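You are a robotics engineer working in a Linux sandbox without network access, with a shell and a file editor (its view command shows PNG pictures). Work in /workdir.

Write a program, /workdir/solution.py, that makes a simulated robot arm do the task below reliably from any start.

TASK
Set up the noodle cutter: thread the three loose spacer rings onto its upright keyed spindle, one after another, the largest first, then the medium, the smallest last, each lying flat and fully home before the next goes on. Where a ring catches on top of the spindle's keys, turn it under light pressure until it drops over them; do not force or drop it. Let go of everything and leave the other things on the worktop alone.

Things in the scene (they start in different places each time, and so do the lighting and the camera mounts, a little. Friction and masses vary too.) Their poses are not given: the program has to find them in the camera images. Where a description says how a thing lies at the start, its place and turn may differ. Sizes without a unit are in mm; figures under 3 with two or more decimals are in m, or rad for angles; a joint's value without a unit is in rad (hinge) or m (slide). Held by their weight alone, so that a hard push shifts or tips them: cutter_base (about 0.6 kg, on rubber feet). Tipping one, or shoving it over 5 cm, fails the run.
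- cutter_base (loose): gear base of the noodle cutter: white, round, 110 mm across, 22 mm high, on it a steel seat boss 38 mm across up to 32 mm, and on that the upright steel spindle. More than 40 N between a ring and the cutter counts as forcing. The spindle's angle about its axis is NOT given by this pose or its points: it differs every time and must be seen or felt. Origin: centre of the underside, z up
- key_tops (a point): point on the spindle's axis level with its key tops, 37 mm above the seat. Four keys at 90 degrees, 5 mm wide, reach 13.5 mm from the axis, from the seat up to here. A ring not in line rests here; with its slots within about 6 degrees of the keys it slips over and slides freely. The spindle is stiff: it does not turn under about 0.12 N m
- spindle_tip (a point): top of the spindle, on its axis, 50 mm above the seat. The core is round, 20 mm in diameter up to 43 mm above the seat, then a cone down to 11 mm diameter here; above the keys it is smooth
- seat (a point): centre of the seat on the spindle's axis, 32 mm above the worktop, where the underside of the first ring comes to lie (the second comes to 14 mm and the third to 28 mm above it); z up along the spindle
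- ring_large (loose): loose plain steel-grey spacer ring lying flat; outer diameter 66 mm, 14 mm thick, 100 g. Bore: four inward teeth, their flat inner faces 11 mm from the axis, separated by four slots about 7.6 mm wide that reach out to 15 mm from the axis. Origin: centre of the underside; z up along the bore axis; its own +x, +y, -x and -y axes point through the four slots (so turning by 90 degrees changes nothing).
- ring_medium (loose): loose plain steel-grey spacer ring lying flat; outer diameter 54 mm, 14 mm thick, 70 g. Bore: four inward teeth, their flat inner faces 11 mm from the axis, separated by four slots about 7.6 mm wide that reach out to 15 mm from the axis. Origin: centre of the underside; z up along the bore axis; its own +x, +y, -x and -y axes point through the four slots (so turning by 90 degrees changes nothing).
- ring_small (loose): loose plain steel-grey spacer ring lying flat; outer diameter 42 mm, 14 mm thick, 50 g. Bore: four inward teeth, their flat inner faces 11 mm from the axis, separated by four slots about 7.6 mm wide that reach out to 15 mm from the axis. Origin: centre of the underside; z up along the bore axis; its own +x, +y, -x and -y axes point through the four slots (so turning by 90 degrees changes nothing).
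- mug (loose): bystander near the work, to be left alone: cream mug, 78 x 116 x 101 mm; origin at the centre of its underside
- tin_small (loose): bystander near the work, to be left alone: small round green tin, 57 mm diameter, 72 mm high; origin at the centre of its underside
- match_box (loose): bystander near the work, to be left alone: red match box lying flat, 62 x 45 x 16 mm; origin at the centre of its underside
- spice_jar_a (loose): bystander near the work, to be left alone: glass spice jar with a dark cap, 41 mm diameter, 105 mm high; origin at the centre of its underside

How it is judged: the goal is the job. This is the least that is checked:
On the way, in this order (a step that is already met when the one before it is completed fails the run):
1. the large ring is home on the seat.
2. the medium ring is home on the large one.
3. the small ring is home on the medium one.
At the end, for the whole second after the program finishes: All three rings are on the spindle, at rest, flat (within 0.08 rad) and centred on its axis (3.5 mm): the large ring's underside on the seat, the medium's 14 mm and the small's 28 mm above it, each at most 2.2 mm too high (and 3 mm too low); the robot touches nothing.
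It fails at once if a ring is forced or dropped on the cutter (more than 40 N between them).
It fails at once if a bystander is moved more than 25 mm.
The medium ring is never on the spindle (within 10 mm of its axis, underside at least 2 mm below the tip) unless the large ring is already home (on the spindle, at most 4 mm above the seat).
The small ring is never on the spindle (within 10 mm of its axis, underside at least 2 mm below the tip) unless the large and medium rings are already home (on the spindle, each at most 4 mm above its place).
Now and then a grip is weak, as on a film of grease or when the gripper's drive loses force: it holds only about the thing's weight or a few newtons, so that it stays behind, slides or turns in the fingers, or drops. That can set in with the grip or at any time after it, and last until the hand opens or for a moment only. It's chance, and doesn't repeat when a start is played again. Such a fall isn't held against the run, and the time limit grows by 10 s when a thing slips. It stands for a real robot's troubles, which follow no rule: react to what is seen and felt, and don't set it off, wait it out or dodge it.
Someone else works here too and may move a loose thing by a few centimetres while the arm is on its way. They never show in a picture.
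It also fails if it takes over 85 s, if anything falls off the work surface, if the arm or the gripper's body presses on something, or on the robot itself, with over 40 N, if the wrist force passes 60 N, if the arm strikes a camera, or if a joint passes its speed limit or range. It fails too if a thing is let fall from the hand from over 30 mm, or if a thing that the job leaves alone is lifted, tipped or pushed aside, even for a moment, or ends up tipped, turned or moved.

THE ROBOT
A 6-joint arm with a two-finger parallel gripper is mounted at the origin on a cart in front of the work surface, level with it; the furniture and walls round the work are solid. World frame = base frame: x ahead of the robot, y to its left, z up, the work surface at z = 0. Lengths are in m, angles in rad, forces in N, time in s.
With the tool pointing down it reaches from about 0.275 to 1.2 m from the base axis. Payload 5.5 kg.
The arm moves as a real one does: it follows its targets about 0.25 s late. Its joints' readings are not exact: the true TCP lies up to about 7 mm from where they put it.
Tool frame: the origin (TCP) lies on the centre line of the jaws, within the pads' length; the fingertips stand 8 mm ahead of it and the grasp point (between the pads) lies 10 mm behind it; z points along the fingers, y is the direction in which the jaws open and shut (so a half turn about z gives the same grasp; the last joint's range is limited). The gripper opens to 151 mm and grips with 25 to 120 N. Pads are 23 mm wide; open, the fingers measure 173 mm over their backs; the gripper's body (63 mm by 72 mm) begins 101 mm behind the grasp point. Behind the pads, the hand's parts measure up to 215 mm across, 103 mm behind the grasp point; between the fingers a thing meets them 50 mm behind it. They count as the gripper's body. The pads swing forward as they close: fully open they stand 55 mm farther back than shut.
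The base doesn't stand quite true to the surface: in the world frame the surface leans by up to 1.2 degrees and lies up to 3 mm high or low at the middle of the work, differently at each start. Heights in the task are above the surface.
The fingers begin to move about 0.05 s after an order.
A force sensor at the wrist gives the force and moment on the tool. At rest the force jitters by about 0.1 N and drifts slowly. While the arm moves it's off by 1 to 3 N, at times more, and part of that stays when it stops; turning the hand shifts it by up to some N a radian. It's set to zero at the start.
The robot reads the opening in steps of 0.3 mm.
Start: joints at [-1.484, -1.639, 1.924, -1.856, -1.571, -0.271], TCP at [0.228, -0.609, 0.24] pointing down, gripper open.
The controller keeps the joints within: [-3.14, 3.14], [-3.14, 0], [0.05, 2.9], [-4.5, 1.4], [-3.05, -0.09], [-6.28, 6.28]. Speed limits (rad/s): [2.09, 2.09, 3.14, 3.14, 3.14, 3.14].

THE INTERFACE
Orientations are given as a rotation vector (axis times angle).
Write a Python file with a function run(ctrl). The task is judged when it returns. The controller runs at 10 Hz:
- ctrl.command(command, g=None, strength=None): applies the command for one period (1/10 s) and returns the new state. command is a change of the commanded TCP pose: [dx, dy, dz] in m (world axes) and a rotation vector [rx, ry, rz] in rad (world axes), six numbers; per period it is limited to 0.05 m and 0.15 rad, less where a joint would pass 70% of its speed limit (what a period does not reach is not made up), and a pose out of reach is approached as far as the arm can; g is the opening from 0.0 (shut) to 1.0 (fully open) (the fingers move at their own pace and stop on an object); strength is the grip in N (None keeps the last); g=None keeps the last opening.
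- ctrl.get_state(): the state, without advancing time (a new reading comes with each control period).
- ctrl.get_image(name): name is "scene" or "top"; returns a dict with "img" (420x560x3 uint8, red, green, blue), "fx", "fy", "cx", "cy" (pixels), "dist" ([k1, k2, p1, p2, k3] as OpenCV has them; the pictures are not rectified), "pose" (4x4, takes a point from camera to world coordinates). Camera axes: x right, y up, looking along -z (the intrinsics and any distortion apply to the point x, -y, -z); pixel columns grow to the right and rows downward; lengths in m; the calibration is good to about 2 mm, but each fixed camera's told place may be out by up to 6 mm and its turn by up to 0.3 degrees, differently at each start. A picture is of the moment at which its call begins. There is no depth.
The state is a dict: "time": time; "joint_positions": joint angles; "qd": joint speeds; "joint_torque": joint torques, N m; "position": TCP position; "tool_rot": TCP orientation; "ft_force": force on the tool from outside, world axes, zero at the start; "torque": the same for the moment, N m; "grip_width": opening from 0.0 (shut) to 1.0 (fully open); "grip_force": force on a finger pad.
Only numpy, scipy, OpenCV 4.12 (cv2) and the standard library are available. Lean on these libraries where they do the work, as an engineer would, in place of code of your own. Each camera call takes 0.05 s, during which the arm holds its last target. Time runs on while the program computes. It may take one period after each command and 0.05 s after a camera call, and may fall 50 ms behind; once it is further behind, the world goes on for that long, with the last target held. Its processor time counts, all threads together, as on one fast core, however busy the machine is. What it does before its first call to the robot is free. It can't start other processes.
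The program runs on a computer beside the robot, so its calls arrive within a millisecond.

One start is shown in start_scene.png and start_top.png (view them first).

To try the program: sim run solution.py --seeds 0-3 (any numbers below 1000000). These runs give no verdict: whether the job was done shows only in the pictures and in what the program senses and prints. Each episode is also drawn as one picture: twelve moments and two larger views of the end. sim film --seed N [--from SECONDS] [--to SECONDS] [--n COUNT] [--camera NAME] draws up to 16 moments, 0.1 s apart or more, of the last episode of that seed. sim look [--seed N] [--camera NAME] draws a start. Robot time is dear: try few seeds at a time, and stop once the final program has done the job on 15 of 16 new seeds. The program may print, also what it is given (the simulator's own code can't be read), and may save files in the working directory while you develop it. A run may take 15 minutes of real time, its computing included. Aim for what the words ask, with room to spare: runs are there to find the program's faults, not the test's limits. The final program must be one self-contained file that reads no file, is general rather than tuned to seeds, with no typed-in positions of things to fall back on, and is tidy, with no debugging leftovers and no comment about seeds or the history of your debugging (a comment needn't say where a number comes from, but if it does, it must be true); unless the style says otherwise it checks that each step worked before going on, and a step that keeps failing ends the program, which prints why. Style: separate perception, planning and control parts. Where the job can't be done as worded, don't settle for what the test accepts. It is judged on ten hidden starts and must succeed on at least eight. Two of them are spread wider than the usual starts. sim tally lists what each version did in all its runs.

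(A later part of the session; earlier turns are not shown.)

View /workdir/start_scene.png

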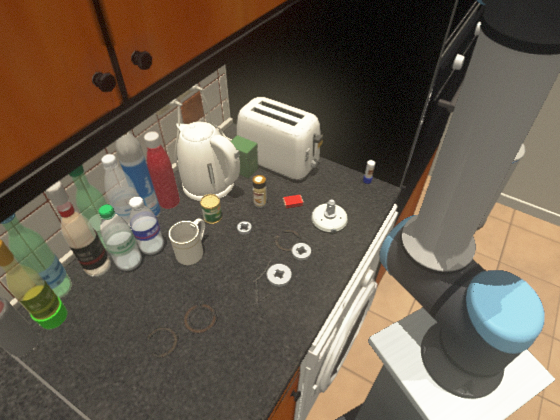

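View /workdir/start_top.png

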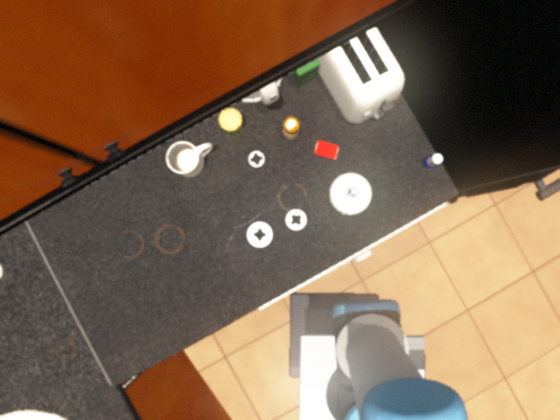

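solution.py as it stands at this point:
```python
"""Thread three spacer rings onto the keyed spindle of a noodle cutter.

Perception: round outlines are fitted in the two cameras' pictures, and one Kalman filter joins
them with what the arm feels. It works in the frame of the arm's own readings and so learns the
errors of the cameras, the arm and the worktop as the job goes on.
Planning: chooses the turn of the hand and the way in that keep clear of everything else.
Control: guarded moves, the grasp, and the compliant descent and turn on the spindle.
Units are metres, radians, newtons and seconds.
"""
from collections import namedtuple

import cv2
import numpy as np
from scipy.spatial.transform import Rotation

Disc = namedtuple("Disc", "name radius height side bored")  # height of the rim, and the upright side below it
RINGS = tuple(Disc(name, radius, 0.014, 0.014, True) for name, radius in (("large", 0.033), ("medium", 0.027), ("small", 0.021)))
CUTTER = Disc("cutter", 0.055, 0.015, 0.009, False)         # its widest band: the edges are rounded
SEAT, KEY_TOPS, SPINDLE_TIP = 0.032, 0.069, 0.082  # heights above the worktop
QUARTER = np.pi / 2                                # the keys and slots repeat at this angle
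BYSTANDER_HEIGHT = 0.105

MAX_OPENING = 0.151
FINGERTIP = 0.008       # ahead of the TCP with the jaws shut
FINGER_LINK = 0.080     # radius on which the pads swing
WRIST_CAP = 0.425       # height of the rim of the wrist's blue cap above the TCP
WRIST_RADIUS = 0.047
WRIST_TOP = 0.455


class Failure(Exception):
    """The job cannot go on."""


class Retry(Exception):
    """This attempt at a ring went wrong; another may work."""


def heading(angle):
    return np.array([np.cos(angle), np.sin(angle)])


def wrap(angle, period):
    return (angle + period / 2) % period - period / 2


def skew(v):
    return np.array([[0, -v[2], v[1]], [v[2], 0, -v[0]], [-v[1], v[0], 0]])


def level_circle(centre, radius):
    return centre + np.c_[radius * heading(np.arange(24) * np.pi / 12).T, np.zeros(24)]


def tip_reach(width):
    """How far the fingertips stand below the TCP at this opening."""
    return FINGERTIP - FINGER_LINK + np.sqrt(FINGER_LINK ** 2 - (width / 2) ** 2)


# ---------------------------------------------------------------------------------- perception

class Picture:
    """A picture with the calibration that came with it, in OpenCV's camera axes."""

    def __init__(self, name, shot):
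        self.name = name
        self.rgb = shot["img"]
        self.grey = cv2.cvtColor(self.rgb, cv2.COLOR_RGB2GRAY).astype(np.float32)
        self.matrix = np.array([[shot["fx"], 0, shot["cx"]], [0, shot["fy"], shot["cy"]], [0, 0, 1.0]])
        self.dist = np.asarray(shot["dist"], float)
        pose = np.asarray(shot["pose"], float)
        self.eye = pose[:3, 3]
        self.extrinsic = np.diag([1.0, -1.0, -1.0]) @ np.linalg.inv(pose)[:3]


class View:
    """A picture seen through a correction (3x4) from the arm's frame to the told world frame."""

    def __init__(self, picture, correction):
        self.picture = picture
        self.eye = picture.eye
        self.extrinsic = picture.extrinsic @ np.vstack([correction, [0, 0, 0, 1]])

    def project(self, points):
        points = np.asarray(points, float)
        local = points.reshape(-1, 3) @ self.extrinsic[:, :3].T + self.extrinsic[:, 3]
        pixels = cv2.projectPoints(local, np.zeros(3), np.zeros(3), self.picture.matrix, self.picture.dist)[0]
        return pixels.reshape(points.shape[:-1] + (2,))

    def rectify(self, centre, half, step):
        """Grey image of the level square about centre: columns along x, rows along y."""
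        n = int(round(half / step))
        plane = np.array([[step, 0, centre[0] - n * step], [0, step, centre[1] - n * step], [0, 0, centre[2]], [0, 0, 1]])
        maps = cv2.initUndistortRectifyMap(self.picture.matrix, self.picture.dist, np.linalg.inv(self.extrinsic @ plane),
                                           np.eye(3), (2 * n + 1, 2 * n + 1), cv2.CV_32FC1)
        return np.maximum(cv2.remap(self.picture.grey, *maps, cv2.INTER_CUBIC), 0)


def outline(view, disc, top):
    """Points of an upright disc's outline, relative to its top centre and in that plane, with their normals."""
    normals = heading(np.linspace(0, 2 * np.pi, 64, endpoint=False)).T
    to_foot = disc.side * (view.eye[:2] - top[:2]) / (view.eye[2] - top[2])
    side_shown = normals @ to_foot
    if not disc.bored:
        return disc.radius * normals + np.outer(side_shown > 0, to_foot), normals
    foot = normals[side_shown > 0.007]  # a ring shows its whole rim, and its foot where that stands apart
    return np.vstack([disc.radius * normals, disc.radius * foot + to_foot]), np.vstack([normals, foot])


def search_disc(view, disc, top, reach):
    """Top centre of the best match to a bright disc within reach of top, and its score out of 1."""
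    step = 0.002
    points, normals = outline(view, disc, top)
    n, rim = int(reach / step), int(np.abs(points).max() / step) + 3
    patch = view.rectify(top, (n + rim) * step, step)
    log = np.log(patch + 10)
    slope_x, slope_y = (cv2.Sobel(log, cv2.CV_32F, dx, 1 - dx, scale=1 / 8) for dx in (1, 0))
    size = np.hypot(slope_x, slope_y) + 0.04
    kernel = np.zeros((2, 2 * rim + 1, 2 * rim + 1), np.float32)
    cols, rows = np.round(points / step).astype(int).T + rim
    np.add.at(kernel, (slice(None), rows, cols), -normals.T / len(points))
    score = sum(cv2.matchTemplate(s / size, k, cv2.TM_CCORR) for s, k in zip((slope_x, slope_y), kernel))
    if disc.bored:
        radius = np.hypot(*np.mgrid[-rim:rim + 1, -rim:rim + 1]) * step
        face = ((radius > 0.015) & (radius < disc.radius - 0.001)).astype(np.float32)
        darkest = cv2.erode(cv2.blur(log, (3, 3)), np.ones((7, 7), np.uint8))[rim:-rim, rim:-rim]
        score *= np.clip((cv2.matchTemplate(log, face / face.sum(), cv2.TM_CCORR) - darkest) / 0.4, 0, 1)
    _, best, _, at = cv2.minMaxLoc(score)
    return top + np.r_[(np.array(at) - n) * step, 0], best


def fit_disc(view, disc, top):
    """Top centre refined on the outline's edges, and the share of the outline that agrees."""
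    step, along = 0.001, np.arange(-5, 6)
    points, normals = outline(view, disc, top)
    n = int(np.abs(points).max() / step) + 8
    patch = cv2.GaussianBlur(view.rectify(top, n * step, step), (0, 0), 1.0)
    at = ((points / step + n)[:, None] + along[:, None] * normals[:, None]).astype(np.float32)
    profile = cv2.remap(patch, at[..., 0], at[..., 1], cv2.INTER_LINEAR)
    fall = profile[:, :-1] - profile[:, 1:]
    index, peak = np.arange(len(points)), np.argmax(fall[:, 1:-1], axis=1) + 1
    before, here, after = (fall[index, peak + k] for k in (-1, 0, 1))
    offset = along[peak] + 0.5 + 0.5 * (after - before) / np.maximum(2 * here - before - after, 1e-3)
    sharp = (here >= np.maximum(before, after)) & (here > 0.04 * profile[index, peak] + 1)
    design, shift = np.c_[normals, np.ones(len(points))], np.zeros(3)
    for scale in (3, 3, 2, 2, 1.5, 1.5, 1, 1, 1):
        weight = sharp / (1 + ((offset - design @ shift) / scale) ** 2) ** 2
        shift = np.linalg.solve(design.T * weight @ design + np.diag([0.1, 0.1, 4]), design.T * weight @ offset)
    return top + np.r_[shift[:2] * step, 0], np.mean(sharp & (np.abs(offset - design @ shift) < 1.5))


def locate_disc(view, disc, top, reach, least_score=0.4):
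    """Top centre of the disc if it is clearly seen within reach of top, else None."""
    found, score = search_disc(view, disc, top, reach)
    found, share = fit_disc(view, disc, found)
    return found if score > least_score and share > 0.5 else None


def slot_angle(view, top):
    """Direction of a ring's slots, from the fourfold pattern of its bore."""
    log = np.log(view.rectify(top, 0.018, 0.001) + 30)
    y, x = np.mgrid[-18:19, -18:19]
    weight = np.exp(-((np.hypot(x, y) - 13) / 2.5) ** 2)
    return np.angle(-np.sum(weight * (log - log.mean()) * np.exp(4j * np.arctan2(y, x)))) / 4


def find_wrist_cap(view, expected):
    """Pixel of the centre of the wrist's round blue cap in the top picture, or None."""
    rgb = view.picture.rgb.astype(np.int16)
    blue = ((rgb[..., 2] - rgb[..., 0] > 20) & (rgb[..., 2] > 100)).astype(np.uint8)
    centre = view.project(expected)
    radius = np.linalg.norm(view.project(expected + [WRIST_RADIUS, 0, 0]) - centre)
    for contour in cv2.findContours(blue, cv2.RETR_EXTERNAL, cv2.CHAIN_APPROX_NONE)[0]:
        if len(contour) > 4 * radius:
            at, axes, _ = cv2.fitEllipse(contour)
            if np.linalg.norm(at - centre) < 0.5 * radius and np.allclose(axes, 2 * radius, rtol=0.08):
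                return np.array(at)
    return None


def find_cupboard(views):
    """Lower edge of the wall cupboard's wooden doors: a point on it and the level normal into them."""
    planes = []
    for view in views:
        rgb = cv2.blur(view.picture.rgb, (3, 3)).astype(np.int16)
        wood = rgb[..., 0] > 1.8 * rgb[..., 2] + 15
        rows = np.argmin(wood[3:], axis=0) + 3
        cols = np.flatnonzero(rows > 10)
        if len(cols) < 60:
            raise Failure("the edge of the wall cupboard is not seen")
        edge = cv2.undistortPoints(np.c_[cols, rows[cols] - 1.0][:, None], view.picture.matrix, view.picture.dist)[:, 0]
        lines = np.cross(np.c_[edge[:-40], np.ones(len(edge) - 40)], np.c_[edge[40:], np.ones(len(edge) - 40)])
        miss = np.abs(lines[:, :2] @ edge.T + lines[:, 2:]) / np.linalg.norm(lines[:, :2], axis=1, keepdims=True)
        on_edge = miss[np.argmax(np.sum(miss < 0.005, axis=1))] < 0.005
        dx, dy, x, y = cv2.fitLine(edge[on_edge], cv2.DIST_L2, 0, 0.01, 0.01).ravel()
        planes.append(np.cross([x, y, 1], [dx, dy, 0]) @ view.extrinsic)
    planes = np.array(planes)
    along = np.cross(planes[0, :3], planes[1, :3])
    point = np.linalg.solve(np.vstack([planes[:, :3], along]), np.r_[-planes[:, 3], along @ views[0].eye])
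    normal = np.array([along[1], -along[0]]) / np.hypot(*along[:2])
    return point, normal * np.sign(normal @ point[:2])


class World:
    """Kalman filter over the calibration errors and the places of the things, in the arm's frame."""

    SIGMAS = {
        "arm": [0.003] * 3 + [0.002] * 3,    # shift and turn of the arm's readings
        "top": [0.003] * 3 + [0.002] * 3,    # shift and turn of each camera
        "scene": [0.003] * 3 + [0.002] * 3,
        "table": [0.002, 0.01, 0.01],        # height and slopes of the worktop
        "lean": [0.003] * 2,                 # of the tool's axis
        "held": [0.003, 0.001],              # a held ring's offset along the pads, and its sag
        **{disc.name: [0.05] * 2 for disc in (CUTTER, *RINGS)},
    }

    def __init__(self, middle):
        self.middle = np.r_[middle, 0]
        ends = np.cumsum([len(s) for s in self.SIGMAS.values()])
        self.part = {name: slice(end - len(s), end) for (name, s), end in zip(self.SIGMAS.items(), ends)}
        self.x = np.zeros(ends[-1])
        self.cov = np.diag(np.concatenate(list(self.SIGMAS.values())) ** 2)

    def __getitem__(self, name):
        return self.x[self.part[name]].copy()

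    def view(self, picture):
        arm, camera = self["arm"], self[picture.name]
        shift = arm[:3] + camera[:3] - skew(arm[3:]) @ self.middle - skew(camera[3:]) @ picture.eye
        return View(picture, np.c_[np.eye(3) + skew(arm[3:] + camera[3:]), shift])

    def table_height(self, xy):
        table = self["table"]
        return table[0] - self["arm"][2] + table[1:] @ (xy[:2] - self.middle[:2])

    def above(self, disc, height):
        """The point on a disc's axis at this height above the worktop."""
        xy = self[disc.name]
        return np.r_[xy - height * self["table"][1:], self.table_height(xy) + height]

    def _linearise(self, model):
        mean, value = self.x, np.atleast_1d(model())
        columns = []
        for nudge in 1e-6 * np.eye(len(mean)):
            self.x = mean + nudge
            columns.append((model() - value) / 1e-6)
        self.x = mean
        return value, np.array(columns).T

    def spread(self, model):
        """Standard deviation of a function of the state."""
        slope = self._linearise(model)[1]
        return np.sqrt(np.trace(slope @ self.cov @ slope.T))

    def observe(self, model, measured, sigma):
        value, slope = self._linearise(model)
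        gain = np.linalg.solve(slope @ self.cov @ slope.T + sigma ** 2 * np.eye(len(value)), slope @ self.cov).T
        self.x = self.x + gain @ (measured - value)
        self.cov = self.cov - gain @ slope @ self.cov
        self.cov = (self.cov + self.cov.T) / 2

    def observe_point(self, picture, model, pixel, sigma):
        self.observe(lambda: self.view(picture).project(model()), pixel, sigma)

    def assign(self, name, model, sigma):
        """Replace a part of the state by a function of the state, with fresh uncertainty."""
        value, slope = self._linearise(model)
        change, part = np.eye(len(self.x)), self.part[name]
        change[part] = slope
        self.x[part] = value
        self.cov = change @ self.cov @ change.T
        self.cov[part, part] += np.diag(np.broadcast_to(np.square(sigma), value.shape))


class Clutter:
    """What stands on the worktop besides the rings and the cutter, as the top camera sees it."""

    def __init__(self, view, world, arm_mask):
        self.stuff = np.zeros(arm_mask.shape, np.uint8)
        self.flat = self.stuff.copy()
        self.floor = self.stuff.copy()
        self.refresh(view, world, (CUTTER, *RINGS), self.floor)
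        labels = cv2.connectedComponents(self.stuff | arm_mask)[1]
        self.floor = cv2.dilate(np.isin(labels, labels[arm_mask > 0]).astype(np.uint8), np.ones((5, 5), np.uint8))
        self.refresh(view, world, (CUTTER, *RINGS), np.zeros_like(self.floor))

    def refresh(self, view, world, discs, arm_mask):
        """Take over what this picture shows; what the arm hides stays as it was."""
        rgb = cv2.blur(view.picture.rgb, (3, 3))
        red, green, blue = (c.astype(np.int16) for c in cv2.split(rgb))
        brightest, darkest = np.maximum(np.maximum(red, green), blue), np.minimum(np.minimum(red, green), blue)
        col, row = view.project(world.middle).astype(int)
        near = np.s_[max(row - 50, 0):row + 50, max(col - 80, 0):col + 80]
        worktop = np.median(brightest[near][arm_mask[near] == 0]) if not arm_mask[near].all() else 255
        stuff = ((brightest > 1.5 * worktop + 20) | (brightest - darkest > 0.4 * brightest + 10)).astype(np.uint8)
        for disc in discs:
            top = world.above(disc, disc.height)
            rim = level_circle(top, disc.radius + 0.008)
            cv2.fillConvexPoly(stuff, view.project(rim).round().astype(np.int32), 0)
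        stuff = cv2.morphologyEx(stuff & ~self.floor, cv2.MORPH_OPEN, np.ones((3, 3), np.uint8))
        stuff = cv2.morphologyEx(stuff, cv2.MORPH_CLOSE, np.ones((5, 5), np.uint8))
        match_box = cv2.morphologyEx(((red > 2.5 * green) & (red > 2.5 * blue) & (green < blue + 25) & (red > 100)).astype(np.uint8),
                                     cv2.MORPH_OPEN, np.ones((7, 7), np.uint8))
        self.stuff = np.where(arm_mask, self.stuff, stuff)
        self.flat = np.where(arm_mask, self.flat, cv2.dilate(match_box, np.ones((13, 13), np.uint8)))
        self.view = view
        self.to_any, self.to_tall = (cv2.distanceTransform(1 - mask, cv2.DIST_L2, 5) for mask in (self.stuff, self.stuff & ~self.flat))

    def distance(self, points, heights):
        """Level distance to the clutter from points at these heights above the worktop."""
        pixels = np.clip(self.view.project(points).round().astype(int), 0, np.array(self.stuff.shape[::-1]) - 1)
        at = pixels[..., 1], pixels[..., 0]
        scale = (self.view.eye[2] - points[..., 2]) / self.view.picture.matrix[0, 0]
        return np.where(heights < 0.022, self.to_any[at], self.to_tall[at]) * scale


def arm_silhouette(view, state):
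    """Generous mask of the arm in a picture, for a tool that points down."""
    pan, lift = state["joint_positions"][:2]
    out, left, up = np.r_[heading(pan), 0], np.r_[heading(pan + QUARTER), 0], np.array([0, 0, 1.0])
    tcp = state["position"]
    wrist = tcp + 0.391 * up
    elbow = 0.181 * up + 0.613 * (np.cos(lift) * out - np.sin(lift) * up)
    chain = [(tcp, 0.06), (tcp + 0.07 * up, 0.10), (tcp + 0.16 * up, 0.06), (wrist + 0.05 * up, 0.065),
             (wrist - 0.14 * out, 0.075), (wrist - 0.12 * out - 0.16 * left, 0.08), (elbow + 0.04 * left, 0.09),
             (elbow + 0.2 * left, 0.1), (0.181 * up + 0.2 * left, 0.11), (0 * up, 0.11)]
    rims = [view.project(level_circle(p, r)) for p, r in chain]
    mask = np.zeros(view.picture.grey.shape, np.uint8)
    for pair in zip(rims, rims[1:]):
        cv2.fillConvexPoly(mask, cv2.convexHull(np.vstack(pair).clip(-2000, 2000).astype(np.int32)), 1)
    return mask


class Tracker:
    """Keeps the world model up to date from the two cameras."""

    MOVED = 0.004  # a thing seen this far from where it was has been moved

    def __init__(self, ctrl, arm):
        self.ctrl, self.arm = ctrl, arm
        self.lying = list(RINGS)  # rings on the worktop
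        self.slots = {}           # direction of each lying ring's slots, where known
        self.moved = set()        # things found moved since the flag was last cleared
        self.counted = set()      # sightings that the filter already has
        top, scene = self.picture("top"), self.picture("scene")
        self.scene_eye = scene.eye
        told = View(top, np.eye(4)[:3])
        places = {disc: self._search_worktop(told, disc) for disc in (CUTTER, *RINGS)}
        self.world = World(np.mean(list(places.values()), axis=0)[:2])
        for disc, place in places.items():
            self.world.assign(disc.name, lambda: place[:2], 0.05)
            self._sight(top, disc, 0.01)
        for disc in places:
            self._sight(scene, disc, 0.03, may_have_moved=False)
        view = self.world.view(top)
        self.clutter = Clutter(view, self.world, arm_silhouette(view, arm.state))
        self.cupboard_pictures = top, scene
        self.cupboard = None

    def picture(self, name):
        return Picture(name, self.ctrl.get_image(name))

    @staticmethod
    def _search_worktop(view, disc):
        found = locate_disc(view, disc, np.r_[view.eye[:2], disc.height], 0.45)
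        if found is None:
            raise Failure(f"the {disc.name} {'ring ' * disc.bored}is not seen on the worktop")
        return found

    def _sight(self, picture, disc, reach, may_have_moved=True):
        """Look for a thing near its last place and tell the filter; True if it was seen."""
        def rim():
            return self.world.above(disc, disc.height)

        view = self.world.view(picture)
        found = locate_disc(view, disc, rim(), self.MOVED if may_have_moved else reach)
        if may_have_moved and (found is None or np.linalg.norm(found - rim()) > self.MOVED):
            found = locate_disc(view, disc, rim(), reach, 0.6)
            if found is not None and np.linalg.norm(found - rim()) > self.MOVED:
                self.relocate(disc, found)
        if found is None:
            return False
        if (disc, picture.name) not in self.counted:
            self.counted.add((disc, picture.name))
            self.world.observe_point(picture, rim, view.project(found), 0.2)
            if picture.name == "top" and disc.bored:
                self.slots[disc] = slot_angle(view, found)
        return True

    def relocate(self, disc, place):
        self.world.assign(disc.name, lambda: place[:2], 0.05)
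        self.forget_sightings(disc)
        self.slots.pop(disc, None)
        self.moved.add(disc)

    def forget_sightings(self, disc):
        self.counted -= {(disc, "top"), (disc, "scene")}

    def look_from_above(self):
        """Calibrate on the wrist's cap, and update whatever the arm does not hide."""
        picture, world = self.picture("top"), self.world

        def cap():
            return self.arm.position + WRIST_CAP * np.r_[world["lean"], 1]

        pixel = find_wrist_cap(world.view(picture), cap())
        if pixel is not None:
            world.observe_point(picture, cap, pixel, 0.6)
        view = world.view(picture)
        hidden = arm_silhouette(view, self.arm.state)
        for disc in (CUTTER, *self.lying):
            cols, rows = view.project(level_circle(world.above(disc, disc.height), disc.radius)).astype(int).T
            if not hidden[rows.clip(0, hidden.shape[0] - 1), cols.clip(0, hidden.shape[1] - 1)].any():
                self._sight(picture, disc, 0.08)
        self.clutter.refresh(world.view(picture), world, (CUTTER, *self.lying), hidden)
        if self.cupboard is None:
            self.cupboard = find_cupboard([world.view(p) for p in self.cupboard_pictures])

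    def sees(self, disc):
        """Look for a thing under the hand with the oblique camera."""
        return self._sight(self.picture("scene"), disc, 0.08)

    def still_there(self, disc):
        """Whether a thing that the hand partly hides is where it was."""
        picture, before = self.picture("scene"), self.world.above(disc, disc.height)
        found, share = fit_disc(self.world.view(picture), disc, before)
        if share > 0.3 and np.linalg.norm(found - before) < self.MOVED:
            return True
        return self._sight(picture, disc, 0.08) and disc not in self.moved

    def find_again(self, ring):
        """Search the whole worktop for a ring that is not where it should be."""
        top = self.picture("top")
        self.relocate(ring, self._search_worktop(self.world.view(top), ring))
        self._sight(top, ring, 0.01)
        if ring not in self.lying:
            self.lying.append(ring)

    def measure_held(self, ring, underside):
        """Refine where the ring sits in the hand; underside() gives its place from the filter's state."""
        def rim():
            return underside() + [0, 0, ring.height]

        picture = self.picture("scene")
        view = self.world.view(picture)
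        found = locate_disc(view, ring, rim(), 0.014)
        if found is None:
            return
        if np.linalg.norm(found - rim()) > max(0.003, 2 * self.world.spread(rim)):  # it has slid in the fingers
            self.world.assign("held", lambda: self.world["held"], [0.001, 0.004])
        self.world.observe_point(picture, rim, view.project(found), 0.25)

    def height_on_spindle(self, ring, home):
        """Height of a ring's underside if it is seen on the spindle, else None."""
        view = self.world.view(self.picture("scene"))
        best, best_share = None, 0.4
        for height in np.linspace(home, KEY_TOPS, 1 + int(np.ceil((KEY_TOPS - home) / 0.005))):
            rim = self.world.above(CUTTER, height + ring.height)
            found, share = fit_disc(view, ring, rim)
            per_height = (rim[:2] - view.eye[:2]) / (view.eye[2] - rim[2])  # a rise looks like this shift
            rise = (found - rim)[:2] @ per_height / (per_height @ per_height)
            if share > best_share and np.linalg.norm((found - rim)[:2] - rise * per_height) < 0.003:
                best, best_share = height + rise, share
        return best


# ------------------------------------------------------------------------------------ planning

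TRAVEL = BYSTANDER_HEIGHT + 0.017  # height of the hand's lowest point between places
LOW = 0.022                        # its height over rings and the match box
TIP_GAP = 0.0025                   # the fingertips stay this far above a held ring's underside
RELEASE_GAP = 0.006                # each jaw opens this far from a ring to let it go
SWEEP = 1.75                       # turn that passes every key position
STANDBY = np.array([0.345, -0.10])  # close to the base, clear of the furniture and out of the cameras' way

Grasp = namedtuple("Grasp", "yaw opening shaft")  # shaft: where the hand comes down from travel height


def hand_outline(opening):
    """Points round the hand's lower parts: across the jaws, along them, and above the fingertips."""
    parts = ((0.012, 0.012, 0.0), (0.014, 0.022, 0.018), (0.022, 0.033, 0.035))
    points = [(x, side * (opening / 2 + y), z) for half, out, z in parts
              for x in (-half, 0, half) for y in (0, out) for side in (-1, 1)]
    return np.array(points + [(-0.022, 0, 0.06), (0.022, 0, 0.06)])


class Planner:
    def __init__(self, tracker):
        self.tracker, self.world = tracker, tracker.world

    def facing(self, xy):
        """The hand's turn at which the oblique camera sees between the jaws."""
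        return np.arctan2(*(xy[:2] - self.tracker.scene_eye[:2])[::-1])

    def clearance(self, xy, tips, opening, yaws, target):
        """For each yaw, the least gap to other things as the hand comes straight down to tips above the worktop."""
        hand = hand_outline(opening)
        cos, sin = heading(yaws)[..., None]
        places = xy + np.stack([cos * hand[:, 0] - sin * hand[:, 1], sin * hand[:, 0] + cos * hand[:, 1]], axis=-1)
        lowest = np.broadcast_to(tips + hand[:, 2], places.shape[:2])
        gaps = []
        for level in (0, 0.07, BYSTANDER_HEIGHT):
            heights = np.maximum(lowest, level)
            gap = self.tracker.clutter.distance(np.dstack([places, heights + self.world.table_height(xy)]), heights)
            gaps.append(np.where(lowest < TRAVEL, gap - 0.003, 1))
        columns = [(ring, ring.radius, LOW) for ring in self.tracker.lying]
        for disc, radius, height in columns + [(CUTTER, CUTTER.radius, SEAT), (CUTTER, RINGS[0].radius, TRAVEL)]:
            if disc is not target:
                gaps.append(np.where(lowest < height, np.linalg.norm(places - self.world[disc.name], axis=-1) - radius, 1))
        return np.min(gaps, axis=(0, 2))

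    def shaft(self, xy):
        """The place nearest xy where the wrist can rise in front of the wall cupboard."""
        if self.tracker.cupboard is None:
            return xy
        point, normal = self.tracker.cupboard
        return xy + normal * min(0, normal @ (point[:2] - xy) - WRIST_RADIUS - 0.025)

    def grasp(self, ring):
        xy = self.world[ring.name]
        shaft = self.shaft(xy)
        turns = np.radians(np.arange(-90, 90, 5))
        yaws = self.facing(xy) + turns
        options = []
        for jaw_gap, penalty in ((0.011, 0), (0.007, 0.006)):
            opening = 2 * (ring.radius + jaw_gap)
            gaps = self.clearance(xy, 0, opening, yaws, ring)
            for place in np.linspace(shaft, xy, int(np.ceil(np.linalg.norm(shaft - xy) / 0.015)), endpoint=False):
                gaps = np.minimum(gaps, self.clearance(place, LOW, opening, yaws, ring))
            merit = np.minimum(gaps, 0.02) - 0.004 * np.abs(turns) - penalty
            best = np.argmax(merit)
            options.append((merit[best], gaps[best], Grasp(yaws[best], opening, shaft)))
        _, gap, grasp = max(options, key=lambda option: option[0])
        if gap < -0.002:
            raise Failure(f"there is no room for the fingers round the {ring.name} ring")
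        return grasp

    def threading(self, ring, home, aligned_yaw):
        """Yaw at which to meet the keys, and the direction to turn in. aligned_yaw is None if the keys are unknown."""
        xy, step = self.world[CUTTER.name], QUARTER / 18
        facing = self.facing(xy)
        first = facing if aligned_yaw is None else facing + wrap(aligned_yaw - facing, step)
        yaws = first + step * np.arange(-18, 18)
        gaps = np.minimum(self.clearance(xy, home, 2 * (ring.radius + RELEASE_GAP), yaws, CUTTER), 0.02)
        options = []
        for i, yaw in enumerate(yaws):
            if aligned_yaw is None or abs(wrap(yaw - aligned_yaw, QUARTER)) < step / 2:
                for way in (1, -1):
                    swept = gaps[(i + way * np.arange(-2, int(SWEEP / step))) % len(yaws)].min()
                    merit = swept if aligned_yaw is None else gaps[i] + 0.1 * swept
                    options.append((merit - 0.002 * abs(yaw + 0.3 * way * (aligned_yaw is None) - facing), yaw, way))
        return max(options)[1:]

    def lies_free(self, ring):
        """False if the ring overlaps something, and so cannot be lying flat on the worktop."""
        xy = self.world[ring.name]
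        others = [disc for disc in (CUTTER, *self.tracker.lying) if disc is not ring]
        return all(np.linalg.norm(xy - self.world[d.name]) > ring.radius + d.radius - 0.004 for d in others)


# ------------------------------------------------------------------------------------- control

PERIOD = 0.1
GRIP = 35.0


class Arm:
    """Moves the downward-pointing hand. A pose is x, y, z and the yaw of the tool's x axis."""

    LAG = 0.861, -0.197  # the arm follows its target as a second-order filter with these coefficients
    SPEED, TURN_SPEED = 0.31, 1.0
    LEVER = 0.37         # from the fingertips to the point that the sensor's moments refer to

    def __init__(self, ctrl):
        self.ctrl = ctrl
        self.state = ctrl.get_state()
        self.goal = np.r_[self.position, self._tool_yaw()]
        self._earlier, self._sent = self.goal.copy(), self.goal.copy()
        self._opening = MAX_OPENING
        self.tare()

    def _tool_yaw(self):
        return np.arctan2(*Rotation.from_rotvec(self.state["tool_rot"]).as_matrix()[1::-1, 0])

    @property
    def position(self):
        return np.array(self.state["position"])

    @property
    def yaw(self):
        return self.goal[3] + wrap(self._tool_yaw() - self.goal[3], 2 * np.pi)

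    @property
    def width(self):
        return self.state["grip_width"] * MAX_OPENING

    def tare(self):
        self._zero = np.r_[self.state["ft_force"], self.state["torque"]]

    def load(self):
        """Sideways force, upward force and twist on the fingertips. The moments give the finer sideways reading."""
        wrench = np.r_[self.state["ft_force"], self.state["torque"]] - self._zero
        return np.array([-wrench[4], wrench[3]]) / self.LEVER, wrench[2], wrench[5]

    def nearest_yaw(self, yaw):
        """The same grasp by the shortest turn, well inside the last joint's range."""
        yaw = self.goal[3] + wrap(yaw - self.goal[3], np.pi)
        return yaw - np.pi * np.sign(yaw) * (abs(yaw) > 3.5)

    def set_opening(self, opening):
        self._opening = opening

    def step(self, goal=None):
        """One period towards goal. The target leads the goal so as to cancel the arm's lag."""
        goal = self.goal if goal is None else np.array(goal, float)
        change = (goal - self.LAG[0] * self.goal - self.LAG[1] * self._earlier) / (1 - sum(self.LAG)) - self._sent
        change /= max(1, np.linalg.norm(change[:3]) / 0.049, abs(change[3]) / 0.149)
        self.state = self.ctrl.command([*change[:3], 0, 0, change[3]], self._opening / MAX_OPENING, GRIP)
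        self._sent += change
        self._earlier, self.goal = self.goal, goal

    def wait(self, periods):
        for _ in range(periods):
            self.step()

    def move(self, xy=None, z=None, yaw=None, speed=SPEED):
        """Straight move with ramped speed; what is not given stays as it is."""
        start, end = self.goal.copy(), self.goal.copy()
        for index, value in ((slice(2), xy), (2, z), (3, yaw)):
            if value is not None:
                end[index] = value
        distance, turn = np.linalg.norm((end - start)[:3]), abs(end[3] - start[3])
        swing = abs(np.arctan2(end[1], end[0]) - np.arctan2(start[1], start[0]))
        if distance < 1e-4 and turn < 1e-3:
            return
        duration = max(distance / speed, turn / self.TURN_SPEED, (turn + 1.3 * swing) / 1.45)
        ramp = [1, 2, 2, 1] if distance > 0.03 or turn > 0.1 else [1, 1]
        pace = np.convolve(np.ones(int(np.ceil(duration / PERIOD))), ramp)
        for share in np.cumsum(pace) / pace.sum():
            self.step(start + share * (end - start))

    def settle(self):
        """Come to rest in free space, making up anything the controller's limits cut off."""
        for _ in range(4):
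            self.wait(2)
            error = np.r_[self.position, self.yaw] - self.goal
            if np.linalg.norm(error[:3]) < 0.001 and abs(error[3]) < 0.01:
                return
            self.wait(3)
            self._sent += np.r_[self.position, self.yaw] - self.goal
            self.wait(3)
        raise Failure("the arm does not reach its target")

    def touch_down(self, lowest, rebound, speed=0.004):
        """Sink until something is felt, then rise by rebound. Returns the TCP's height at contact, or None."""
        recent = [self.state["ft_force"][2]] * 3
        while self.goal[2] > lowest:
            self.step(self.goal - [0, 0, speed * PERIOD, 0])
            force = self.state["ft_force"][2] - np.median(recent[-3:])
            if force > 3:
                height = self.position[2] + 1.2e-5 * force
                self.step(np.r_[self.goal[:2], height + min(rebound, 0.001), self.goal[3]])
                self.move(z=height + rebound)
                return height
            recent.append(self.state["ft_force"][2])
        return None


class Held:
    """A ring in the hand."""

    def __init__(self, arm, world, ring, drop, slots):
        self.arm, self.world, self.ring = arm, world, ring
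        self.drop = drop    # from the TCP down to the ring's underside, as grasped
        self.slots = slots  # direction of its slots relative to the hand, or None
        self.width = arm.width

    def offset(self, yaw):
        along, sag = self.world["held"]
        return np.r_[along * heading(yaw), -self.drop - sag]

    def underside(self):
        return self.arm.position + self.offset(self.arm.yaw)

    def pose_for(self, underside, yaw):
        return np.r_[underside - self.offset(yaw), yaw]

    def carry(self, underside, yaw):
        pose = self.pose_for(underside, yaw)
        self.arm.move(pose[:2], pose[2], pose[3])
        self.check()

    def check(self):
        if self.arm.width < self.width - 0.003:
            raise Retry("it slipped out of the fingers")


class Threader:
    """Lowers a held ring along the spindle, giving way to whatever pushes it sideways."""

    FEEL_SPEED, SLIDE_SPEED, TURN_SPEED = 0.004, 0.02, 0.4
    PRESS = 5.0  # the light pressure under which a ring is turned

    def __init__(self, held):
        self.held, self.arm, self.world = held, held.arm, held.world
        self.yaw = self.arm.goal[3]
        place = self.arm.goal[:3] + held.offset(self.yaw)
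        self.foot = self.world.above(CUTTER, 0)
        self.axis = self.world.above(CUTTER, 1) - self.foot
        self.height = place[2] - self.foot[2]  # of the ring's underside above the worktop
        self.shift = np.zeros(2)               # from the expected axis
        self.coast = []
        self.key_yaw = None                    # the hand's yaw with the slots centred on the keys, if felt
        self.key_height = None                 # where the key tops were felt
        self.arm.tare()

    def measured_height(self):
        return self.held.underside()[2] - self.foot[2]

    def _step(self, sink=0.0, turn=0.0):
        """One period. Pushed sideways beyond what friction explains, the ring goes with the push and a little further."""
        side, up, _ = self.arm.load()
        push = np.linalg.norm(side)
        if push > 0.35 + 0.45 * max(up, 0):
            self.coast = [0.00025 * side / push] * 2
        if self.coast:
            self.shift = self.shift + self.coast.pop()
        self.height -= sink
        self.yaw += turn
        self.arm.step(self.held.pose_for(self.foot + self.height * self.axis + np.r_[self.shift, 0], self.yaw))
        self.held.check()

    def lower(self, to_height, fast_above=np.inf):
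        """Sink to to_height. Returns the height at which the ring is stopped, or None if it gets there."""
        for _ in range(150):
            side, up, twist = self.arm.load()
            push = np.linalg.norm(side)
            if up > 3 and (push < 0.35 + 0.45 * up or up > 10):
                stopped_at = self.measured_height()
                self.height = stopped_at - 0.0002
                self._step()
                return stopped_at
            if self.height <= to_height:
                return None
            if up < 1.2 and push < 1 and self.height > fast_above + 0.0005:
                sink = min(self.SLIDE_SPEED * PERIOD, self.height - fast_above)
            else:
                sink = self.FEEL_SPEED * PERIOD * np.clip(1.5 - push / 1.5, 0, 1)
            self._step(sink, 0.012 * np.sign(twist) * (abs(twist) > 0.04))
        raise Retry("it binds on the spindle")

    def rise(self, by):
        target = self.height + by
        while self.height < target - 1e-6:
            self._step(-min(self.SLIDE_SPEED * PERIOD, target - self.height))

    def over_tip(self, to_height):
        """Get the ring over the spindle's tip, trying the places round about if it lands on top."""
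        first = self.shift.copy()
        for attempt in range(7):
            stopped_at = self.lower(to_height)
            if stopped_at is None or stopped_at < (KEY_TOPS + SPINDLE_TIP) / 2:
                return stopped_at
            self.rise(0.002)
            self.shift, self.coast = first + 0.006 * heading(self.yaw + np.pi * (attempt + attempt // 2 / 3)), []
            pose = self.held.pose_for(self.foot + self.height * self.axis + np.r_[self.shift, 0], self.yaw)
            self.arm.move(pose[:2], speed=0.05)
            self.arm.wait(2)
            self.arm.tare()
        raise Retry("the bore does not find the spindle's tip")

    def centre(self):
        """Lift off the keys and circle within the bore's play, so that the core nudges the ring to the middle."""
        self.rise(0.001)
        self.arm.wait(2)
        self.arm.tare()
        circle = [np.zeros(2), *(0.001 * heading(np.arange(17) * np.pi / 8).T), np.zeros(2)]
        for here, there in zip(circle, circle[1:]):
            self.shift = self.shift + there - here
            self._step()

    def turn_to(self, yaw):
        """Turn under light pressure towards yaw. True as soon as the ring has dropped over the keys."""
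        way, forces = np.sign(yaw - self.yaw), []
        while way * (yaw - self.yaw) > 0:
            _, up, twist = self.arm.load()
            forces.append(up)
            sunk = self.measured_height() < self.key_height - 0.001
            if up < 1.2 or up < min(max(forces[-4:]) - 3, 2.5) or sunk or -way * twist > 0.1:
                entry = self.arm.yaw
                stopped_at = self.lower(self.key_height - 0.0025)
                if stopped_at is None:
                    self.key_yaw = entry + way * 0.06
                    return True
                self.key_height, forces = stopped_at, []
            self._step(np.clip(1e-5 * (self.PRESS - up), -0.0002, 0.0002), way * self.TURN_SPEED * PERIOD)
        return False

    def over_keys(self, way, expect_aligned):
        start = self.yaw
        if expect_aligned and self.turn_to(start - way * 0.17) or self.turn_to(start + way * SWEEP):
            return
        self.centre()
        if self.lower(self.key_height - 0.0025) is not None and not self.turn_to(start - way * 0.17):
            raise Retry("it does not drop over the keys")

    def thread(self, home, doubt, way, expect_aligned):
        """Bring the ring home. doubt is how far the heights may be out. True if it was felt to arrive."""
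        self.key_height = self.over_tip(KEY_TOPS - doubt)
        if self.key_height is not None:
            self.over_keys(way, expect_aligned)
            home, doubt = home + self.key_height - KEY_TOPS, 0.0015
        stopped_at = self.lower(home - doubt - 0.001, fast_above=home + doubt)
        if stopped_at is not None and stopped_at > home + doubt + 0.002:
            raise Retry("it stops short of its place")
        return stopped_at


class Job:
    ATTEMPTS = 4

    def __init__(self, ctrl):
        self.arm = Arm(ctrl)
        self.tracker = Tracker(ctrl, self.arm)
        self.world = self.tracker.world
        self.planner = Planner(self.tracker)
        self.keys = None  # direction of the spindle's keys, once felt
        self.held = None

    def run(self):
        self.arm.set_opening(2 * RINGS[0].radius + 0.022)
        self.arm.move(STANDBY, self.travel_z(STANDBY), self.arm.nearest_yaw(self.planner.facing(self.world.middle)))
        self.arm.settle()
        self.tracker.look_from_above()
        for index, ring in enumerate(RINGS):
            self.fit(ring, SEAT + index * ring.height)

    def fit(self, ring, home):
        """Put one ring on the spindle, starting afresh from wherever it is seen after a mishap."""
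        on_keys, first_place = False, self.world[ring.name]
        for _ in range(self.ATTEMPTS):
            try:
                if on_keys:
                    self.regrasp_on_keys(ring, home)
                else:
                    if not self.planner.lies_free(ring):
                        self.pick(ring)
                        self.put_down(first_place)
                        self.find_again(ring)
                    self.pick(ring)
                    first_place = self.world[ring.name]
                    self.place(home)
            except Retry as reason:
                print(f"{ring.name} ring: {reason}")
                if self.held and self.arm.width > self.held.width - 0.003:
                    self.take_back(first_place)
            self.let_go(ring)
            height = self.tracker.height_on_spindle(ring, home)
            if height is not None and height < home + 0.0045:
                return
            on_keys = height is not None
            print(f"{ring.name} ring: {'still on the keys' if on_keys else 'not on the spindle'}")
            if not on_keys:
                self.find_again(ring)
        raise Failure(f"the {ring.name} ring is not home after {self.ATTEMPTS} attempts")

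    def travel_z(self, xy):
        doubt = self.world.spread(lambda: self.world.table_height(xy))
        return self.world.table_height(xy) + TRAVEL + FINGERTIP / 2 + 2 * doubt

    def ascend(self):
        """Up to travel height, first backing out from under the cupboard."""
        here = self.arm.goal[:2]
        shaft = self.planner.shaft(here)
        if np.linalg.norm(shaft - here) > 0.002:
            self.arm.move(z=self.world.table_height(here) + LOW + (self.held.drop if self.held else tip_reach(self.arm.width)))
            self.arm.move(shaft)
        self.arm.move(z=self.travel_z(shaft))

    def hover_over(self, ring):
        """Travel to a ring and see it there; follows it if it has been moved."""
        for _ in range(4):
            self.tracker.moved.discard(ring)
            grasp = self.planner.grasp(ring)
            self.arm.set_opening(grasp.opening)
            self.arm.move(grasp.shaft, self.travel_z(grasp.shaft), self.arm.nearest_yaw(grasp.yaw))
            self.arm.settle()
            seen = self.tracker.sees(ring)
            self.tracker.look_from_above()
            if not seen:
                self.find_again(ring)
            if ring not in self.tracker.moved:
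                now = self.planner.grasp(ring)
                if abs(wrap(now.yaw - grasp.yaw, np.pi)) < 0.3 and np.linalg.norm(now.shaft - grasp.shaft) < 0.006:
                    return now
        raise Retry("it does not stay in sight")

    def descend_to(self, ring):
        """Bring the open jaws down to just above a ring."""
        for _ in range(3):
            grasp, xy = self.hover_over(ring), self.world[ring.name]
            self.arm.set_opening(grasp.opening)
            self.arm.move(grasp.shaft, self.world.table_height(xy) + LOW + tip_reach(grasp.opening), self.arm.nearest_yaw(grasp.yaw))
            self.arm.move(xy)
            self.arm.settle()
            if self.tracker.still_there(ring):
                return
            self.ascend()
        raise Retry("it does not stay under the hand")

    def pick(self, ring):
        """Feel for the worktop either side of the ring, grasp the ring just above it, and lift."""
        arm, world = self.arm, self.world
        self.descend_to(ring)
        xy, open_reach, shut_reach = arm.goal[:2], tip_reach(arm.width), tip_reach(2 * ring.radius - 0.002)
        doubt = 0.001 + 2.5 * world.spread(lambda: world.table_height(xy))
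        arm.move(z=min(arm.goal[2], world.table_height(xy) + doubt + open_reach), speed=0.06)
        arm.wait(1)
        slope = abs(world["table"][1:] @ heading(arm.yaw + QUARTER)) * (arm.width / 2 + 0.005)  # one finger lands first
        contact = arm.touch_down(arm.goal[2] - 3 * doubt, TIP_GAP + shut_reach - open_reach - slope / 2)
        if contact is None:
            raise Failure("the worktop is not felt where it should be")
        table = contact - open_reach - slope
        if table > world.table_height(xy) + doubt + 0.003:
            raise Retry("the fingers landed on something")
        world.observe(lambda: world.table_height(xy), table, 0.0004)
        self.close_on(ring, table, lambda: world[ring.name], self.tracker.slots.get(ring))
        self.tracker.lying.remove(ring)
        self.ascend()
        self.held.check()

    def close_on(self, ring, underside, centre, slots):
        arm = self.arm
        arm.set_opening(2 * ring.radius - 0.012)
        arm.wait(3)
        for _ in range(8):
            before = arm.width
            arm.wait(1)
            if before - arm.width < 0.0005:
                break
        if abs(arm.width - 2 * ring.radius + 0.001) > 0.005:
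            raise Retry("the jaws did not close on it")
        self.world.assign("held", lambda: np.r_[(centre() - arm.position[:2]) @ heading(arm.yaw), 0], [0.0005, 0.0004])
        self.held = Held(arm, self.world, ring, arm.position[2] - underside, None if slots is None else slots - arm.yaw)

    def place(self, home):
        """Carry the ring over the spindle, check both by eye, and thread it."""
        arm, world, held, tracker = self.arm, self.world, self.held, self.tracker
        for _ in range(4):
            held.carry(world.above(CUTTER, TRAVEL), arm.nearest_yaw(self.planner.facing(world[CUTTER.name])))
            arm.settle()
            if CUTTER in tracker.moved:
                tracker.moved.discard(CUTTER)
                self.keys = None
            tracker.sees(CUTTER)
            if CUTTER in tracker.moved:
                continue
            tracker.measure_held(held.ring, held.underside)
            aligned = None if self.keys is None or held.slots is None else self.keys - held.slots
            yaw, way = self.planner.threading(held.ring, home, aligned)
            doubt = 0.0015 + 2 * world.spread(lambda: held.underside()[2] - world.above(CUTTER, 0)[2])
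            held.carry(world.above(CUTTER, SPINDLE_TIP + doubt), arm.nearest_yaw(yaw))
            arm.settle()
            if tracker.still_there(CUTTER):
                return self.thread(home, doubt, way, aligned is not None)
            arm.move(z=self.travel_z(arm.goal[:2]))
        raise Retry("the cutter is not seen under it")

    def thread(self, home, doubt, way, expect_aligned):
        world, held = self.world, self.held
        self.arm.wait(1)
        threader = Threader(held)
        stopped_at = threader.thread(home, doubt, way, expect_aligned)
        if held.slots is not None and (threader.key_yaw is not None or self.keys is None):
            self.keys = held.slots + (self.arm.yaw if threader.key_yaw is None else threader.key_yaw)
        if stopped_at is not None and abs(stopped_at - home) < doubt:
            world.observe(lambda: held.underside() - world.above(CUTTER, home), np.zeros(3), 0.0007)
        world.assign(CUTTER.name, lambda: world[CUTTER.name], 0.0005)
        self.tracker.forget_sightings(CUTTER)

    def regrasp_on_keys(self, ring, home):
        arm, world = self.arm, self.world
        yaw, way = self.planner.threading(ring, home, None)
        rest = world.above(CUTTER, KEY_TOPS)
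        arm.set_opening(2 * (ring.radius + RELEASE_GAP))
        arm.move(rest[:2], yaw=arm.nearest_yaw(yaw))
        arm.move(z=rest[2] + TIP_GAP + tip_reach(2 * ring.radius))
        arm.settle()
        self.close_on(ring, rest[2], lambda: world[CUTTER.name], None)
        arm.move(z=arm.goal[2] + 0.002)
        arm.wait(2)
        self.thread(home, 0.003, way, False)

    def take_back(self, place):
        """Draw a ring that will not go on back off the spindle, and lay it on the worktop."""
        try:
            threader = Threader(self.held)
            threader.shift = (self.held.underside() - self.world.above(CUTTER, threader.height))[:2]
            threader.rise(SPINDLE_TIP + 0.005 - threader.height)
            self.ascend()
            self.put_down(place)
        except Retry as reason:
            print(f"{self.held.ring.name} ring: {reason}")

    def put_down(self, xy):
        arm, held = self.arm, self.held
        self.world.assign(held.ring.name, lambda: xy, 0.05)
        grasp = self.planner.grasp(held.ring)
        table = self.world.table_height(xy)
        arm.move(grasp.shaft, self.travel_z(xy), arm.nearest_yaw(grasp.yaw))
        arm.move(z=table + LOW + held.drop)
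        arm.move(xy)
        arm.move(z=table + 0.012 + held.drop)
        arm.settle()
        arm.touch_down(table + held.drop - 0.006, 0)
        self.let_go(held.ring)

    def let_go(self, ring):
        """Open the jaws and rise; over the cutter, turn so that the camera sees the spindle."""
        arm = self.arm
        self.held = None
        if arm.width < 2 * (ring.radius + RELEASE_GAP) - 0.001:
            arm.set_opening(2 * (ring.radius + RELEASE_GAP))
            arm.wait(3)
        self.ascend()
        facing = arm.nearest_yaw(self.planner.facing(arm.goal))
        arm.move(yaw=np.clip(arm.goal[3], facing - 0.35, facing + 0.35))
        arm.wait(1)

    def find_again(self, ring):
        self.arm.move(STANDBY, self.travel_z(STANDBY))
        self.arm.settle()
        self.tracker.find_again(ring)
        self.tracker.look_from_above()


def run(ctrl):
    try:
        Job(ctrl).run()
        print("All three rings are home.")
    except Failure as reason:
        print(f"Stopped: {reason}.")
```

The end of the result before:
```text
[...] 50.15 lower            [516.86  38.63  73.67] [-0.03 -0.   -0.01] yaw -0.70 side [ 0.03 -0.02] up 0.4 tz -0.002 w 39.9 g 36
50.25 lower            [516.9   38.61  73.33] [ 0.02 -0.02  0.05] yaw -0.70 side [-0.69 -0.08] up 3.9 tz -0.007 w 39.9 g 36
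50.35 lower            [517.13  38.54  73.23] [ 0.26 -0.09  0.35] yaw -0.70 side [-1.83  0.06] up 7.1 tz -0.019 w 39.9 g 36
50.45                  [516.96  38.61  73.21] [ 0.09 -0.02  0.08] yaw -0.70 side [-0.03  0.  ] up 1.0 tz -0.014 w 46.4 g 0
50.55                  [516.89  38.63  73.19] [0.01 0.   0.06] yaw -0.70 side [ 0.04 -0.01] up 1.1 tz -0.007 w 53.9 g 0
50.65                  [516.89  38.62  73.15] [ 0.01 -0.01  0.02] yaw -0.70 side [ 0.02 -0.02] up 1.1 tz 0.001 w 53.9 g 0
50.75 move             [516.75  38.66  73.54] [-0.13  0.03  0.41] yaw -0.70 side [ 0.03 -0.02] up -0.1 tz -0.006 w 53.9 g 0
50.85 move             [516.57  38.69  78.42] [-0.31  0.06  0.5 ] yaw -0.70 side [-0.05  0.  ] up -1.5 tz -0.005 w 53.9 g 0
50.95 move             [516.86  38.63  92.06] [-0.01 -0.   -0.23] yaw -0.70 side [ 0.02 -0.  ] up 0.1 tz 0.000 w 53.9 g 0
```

```bash
cd /workdir; python3 - <<'E'
s=open('solution.py').read()
s=s.replace("""        if push > 0.35 + 0.45 * max(up, 0):
""","""        if push > 0.35 + (0.15 if turn else 0.45) * max(up, 0):  # turning frees the ring of sideways friction
""")
s=s.replace("""                self.move(z=height + rebound)
""","""                self.move(z=height + rebound)
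                self.wait(1)
""")
open('solution.py','w').write(s)
E
cat solution.py harness.py > dev.py; sim run dev.py --seeds 3,5,7,20,23,24
```

```text
seed 3: ran (27.52 s, 0.27 s of it while the program computed)
  peaks (forces smoothed over 0.04 s; joint_speed as a share of its limit): {'wrist_N': 16.36, 'joint_speed': 0.41}; upsets: ['ring_large was moved 25 mm at 3.4 s']
  printed:
    log 2980
      4.6-  4.6 relocate large [583.9 278.4  15.4] tcp[572.3 242.5 134.3]
      8.0-  9.9 touch_down -0.3
      9.9- 10.3 close_on large w63.7 F37 e[-1.1  0. ] at[585.5 278.3   9. ] yaw-0.36 shaft[-24.6 -14.2]
     12.6- 12.7 measure_held innovNone held[-1.1  0. ]
     13.5- 19.3 lower None shift[-0.5  2.4] yaw-0.62
     19.3- 23.6 lower 30.9 shift[-0.1  1.9] yaw-0.59
     24.6- 24.7 height_on_spindle large None
    large ring: not on the spindle
    Stopped: the large ring is not seen on the worktop.
seed 5: ran (51.77 s, 0.17 s of it while the program computed)
  peaks (forces smoothed over 0.04 s; joint_speed as a share of its limit): {'wrist_N': 25.56, 'joint_speed': 0.42}
  printed:
    log 8448
      6.0-  7.9 touch_down 0.3
      7.9-  8.3 close_on large w64.8 F36 e[-0.7  0. ] at[428.6 303.7   9.8] yaw-0.44 shaft[0. 0.]
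     10.3- 10.4 measure_held innov[0.7 0.5 0. ] held[-0.9 -0. ]
     11.3- 16.7 lower None shift[0. 0.] yaw-0.42
     16.7- 20.0 lower 30.0 shift[0. 0.] yaw-0.42
     21.0- 21.1 height_on_spindle large -0.7
     23.6- 25.0 touch_down 1.5
     25.0- 25.4 close_on medium w51.7 F35 e[-0.4  0. ] at[414.6 183.9   9.5] yaw-0.62 shaft[0. 0.]
     27.1- 27.1 measure_held innov[ 0.4 -0.   0. ] held[-0.5 -0. ]
     28.2- 32.9 lower None shift[0.2 0.7] yaw-1.04
     32.9- 34.7 lower 46.0 shift[0.2 0.7] yaw-1.04
     35.9- 35.9 height_on_spindle medium 0.3
     38.9- 40.3 touch_down 5.1
     40.3- 40.7 close_on small w39.9 F35 e[-0.4  0. ] at[625.2 181.   11.9] yaw-0.47 shaft[-8.3 -4.7]
     42.9- 43.0 measure_held innov[ 2.1 -1.1  0. ] held[ 0.4 -0.2]
     43.8- 48.4 lower None shift[0. 0.] yaw-0.49
     48.4- 49.5 lower 59.9 shift[0. 0.] yaw-0.49
     50.4- 50.5 height_on_spindle small 0.4
    All three rings are home.
seed 7: ran (26.68 s, 0.23 s of it while the program computed)
  peaks (forces smoothed over 0.04 s; joint_speed as a share of its limit): {'wrist_N': 15.73, 'joint_speed': 0.4}
  printed:
    log 0737
      6.2-  7.5 touch_down 2.9
      7.5-  7.9 close_on large w64.8 F36 e[-1.7  0. ] at[601.3 237.1  12.1] yaw-0.12 shaft[-19.7 -11.4]
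     10.3- 10.3 measure_held innovNone held[-1.7  0. ]
     11.3- 16.1 lower 68.0 shift[-0.7  0. ] yaw-0.38
     19.1- 19.8 lower None shift[0.1 0.9] yaw-1.58
     16.1- 19.8 turn_to True yaw-1.58
     19.8- 22.1 lower 31.1 shift[0.5 0.6] yaw-1.58
     24.0- 24.0 height_on_spindle large None
    large ring: not on the spindle
    Stopped: the large ring is not seen on the worktop.
seed 20: ran (53.77 s, 0.27 s of it while the program computed)
  peaks (forces smoothed over 0.04 s; joint_speed as a share of its limit): {'wrist_N': 25.48, 'joint_speed': 0.42}; upsets: ['ring_large was moved 26 mm at 3.1 s']
  printed:
    log 5991
      4.3-  4.3 relocate large [445.8 183.2  14. ] tcp[467.7 167.  133.3]
      6.6-  8.5 touch_down -0.8
      8.5-  8.9 close_on large w64.5 F36 e[-1.  0.] at[449.  186.4   8.6] yaw-0.57 shaft[0. 0.]
     11.0- 11.1 measure_held innov[-0.2 -2.1  0. ] held[-0.8 -0. ]
     12.0- 15.9 lower 71.9 shift[-1.8  1.1] yaw-0.49
     17.5- 18.1 lower None shift[-1.6  2.8] yaw-1.13
     15.9- 18.1 turn_to True yaw-1.13
     18.1- 20.3 lower 35.2 shift[-0.4  2.8] yaw-1.13
     21.5- 21.6 height_on_spindle large -0.2
     25.0- 26.1 touch_down 1.1
     26.1- 26.5 close_on medium w52.2 F35 e[-0.5  0. ] at[415.1 307.8   9.1] yaw-0.43 shaft[0. 0.]
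     29.1- 29.1 measure_held innov[0.6 0.2 0. ] held[-0.2 -0. ]
     30.1- 34.2 lower 69.4 shift[0. 0.] yaw-0.49
     35.8- 36.4 lower None shift[-0.5  0.2] yaw-1.13
     34.2- 36.4 turn_to True yaw-1.13
     36.4- 38.0 lower 46.6 shift[0.1 0.8] yaw-1.13
     39.2- 39.2 height_on_spindle medium -0.1
     42.0- 43.1 touch_down 7.2
     43.1- 43.5 close_on small w39.7 F35 e[-0.3  0. ] at[453.2  74.3  14.1] yaw-0.69 shaft[0. 0.]
     45.2- 45.3 measure_held innov[ 0.7 -0.7  0. ] held[-0.1 -0.1]
     46.1- 50.7 lower None shift[-0.8  1. ] yaw-0.74
     50.7- 51.5 lower 61.0 shift[-0.6  0.8] yaw-0.74
     52.4- 52.5 height_on_spindle small -0.0
    All three rings are home.
seed 23: ran (28.63 s, 0.18 s of it while the program computed)
  peaks (forces smoothed over 0.04 s; joint_speed as a share of its limit): {'wrist_N': 12.87, 'joint_speed': 0.41}; upsets: ['ring_large was moved 27 mm at 3.1 s']
  printed:
    log 2934
      4.3-  4.3 relocate large [559.  185.2  13.7] tcp[538.1 167.9 133. ]
      6.9-  7.8 touch_down 3.0
      7.8-  8.2 close_on large w63.7 F37 e[-1.9  0. ] at[562.4 185.7  12.2] yaw-0.05 shaft[0. 0.]
     10.3- 10.4 measure_held innov[ 0.2 -1.7  0. ] held[-1.3 -0. ]
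     11.2- 15.5 lower 70.0 shift[0. 0.] yaw-0.88
     15.6- 15.9 lower 69.6 shift[0. 0.] yaw-0.92
     16.0- 16.3 lower 69.2 shift[0. 0.] yaw-0.96
     16.4- 16.7 lower 68.8 shift[0. 0.] yaw-1.00
     16.8- 17.1 lower 68.3 shift[0. 0.] yaw-1.04
     17.2- 17.5 lower 67.9 shift[0. 0.] yaw-1.08
     17.6- 17.9 lower 67.5 shift[0. 0.] yaw-1.12
     18.0- 18.3 lower 67.1 shift[0. 0.] yaw-1.16
     18.4- 18.7 lower 66.6 shift[0. 0.] yaw-1.20
     20.7- 21.2 lower None shift[ 2.1 -0.4] yaw-2.00
     15.5- 21.2 turn_to True yaw-2.00
     21.2- 23.5 lower 29.6 shift[ 2.6 -0.5] yaw-2.00
     25.8- 25.9 height_on_spindle large None
    large ring: not on the spindle
    Stopped: the large ring is not seen on the worktop.
seed 24: ran (57.06 s, 0.26 s of it while the program computed)
  peaks (forces smoothed over 0.04 s; joint_speed as a share of its limit): {'wrist_N': 15.88, 'joint_speed': 0.42}; upsets: ['ring_large was moved 35 mm at 3.8 s']
  printed:
    log 0448
      4.9-  4.9 relocate large [501.1 330.4  16.1] tcp[517.8 336.3 135.2]
      6.9-  8.4 touch_down 2.2
      8.4-  8.8 close_on large w63.4 F37 e[-0.9  0. ] at[503.4 330.7  11.6] yaw0.63 shaft[0. 0.]
     11.4- 11.5 measure_held innov[-0.3  0.1  0. ] held[-0.9  0. ]
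     12.4- 17.9 lower None shift[-0.3 -0.4] yaw-0.43
     17.9- 21.2 lower 29.7 shift[-0.3 -0.4] yaw-0.43
     22.2- 22.3 height_on_spindle large -0.5
     25.1- 26.0 touch_down 5.0
     26.0- 26.4 close_on medium w52.5 F35 e[-0.5  0. ] at[469.8 275.3  12.9] yaw-0.43 shaft[0. 0.]
     28.4- 28.4 measure_held innov[ 0.4 -0.1  0. ] held[-0.4 -0. ]
     29.4- 33.8 lower 68.5 shift[-1.  -0.1] yaw-0.43
     35.7- 36.5 lower None shift[-0.4  2.1] yaw-1.19
     33.8- 36.5 turn_to True yaw-1.19
     36.5- 38.1 lower 45.6 shift[0.1 2.1] yaw-1.19
     39.6- 39.6 height_on_spindle medium -1.0
     42.7- 43.9 touch_down 8.5
     43.9- 44.3 close_on small w39.9 F35 e[-0.4  0. ] at[645.4 149.6  15.3] yaw-0.82 shaft[-14.5  -8.4]
     46.6- 46.7 measure_held innov[ 0.8 -0.5  0. ] held[-0.  -0.1]
     48.1- 52.9 lower None shift[-0.9 -1.2] yaw0.08
     52.9- 54.0 lower 60.0 shift[-0.9 -1.2] yaw0.08
     55.7- 55.8 height_on_spindle small -0.3
    All three rings are home.
seed 3 drawn, picture: /workdir/pics/film_11_3.png
seed 5 drawn, picture: /workdir/pics/film_11_5.png
seed 7 drawn, picture: /workdir/pics/film_11_7.png
seed 20 drawn, picture: /workdir/pics/film_11_20.png
seed 23 drawn, picture: /workdir/pics/film_11_23.png
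seed 24 drawn, picture: /workdir/pics/film_11_24.png
6 run
```

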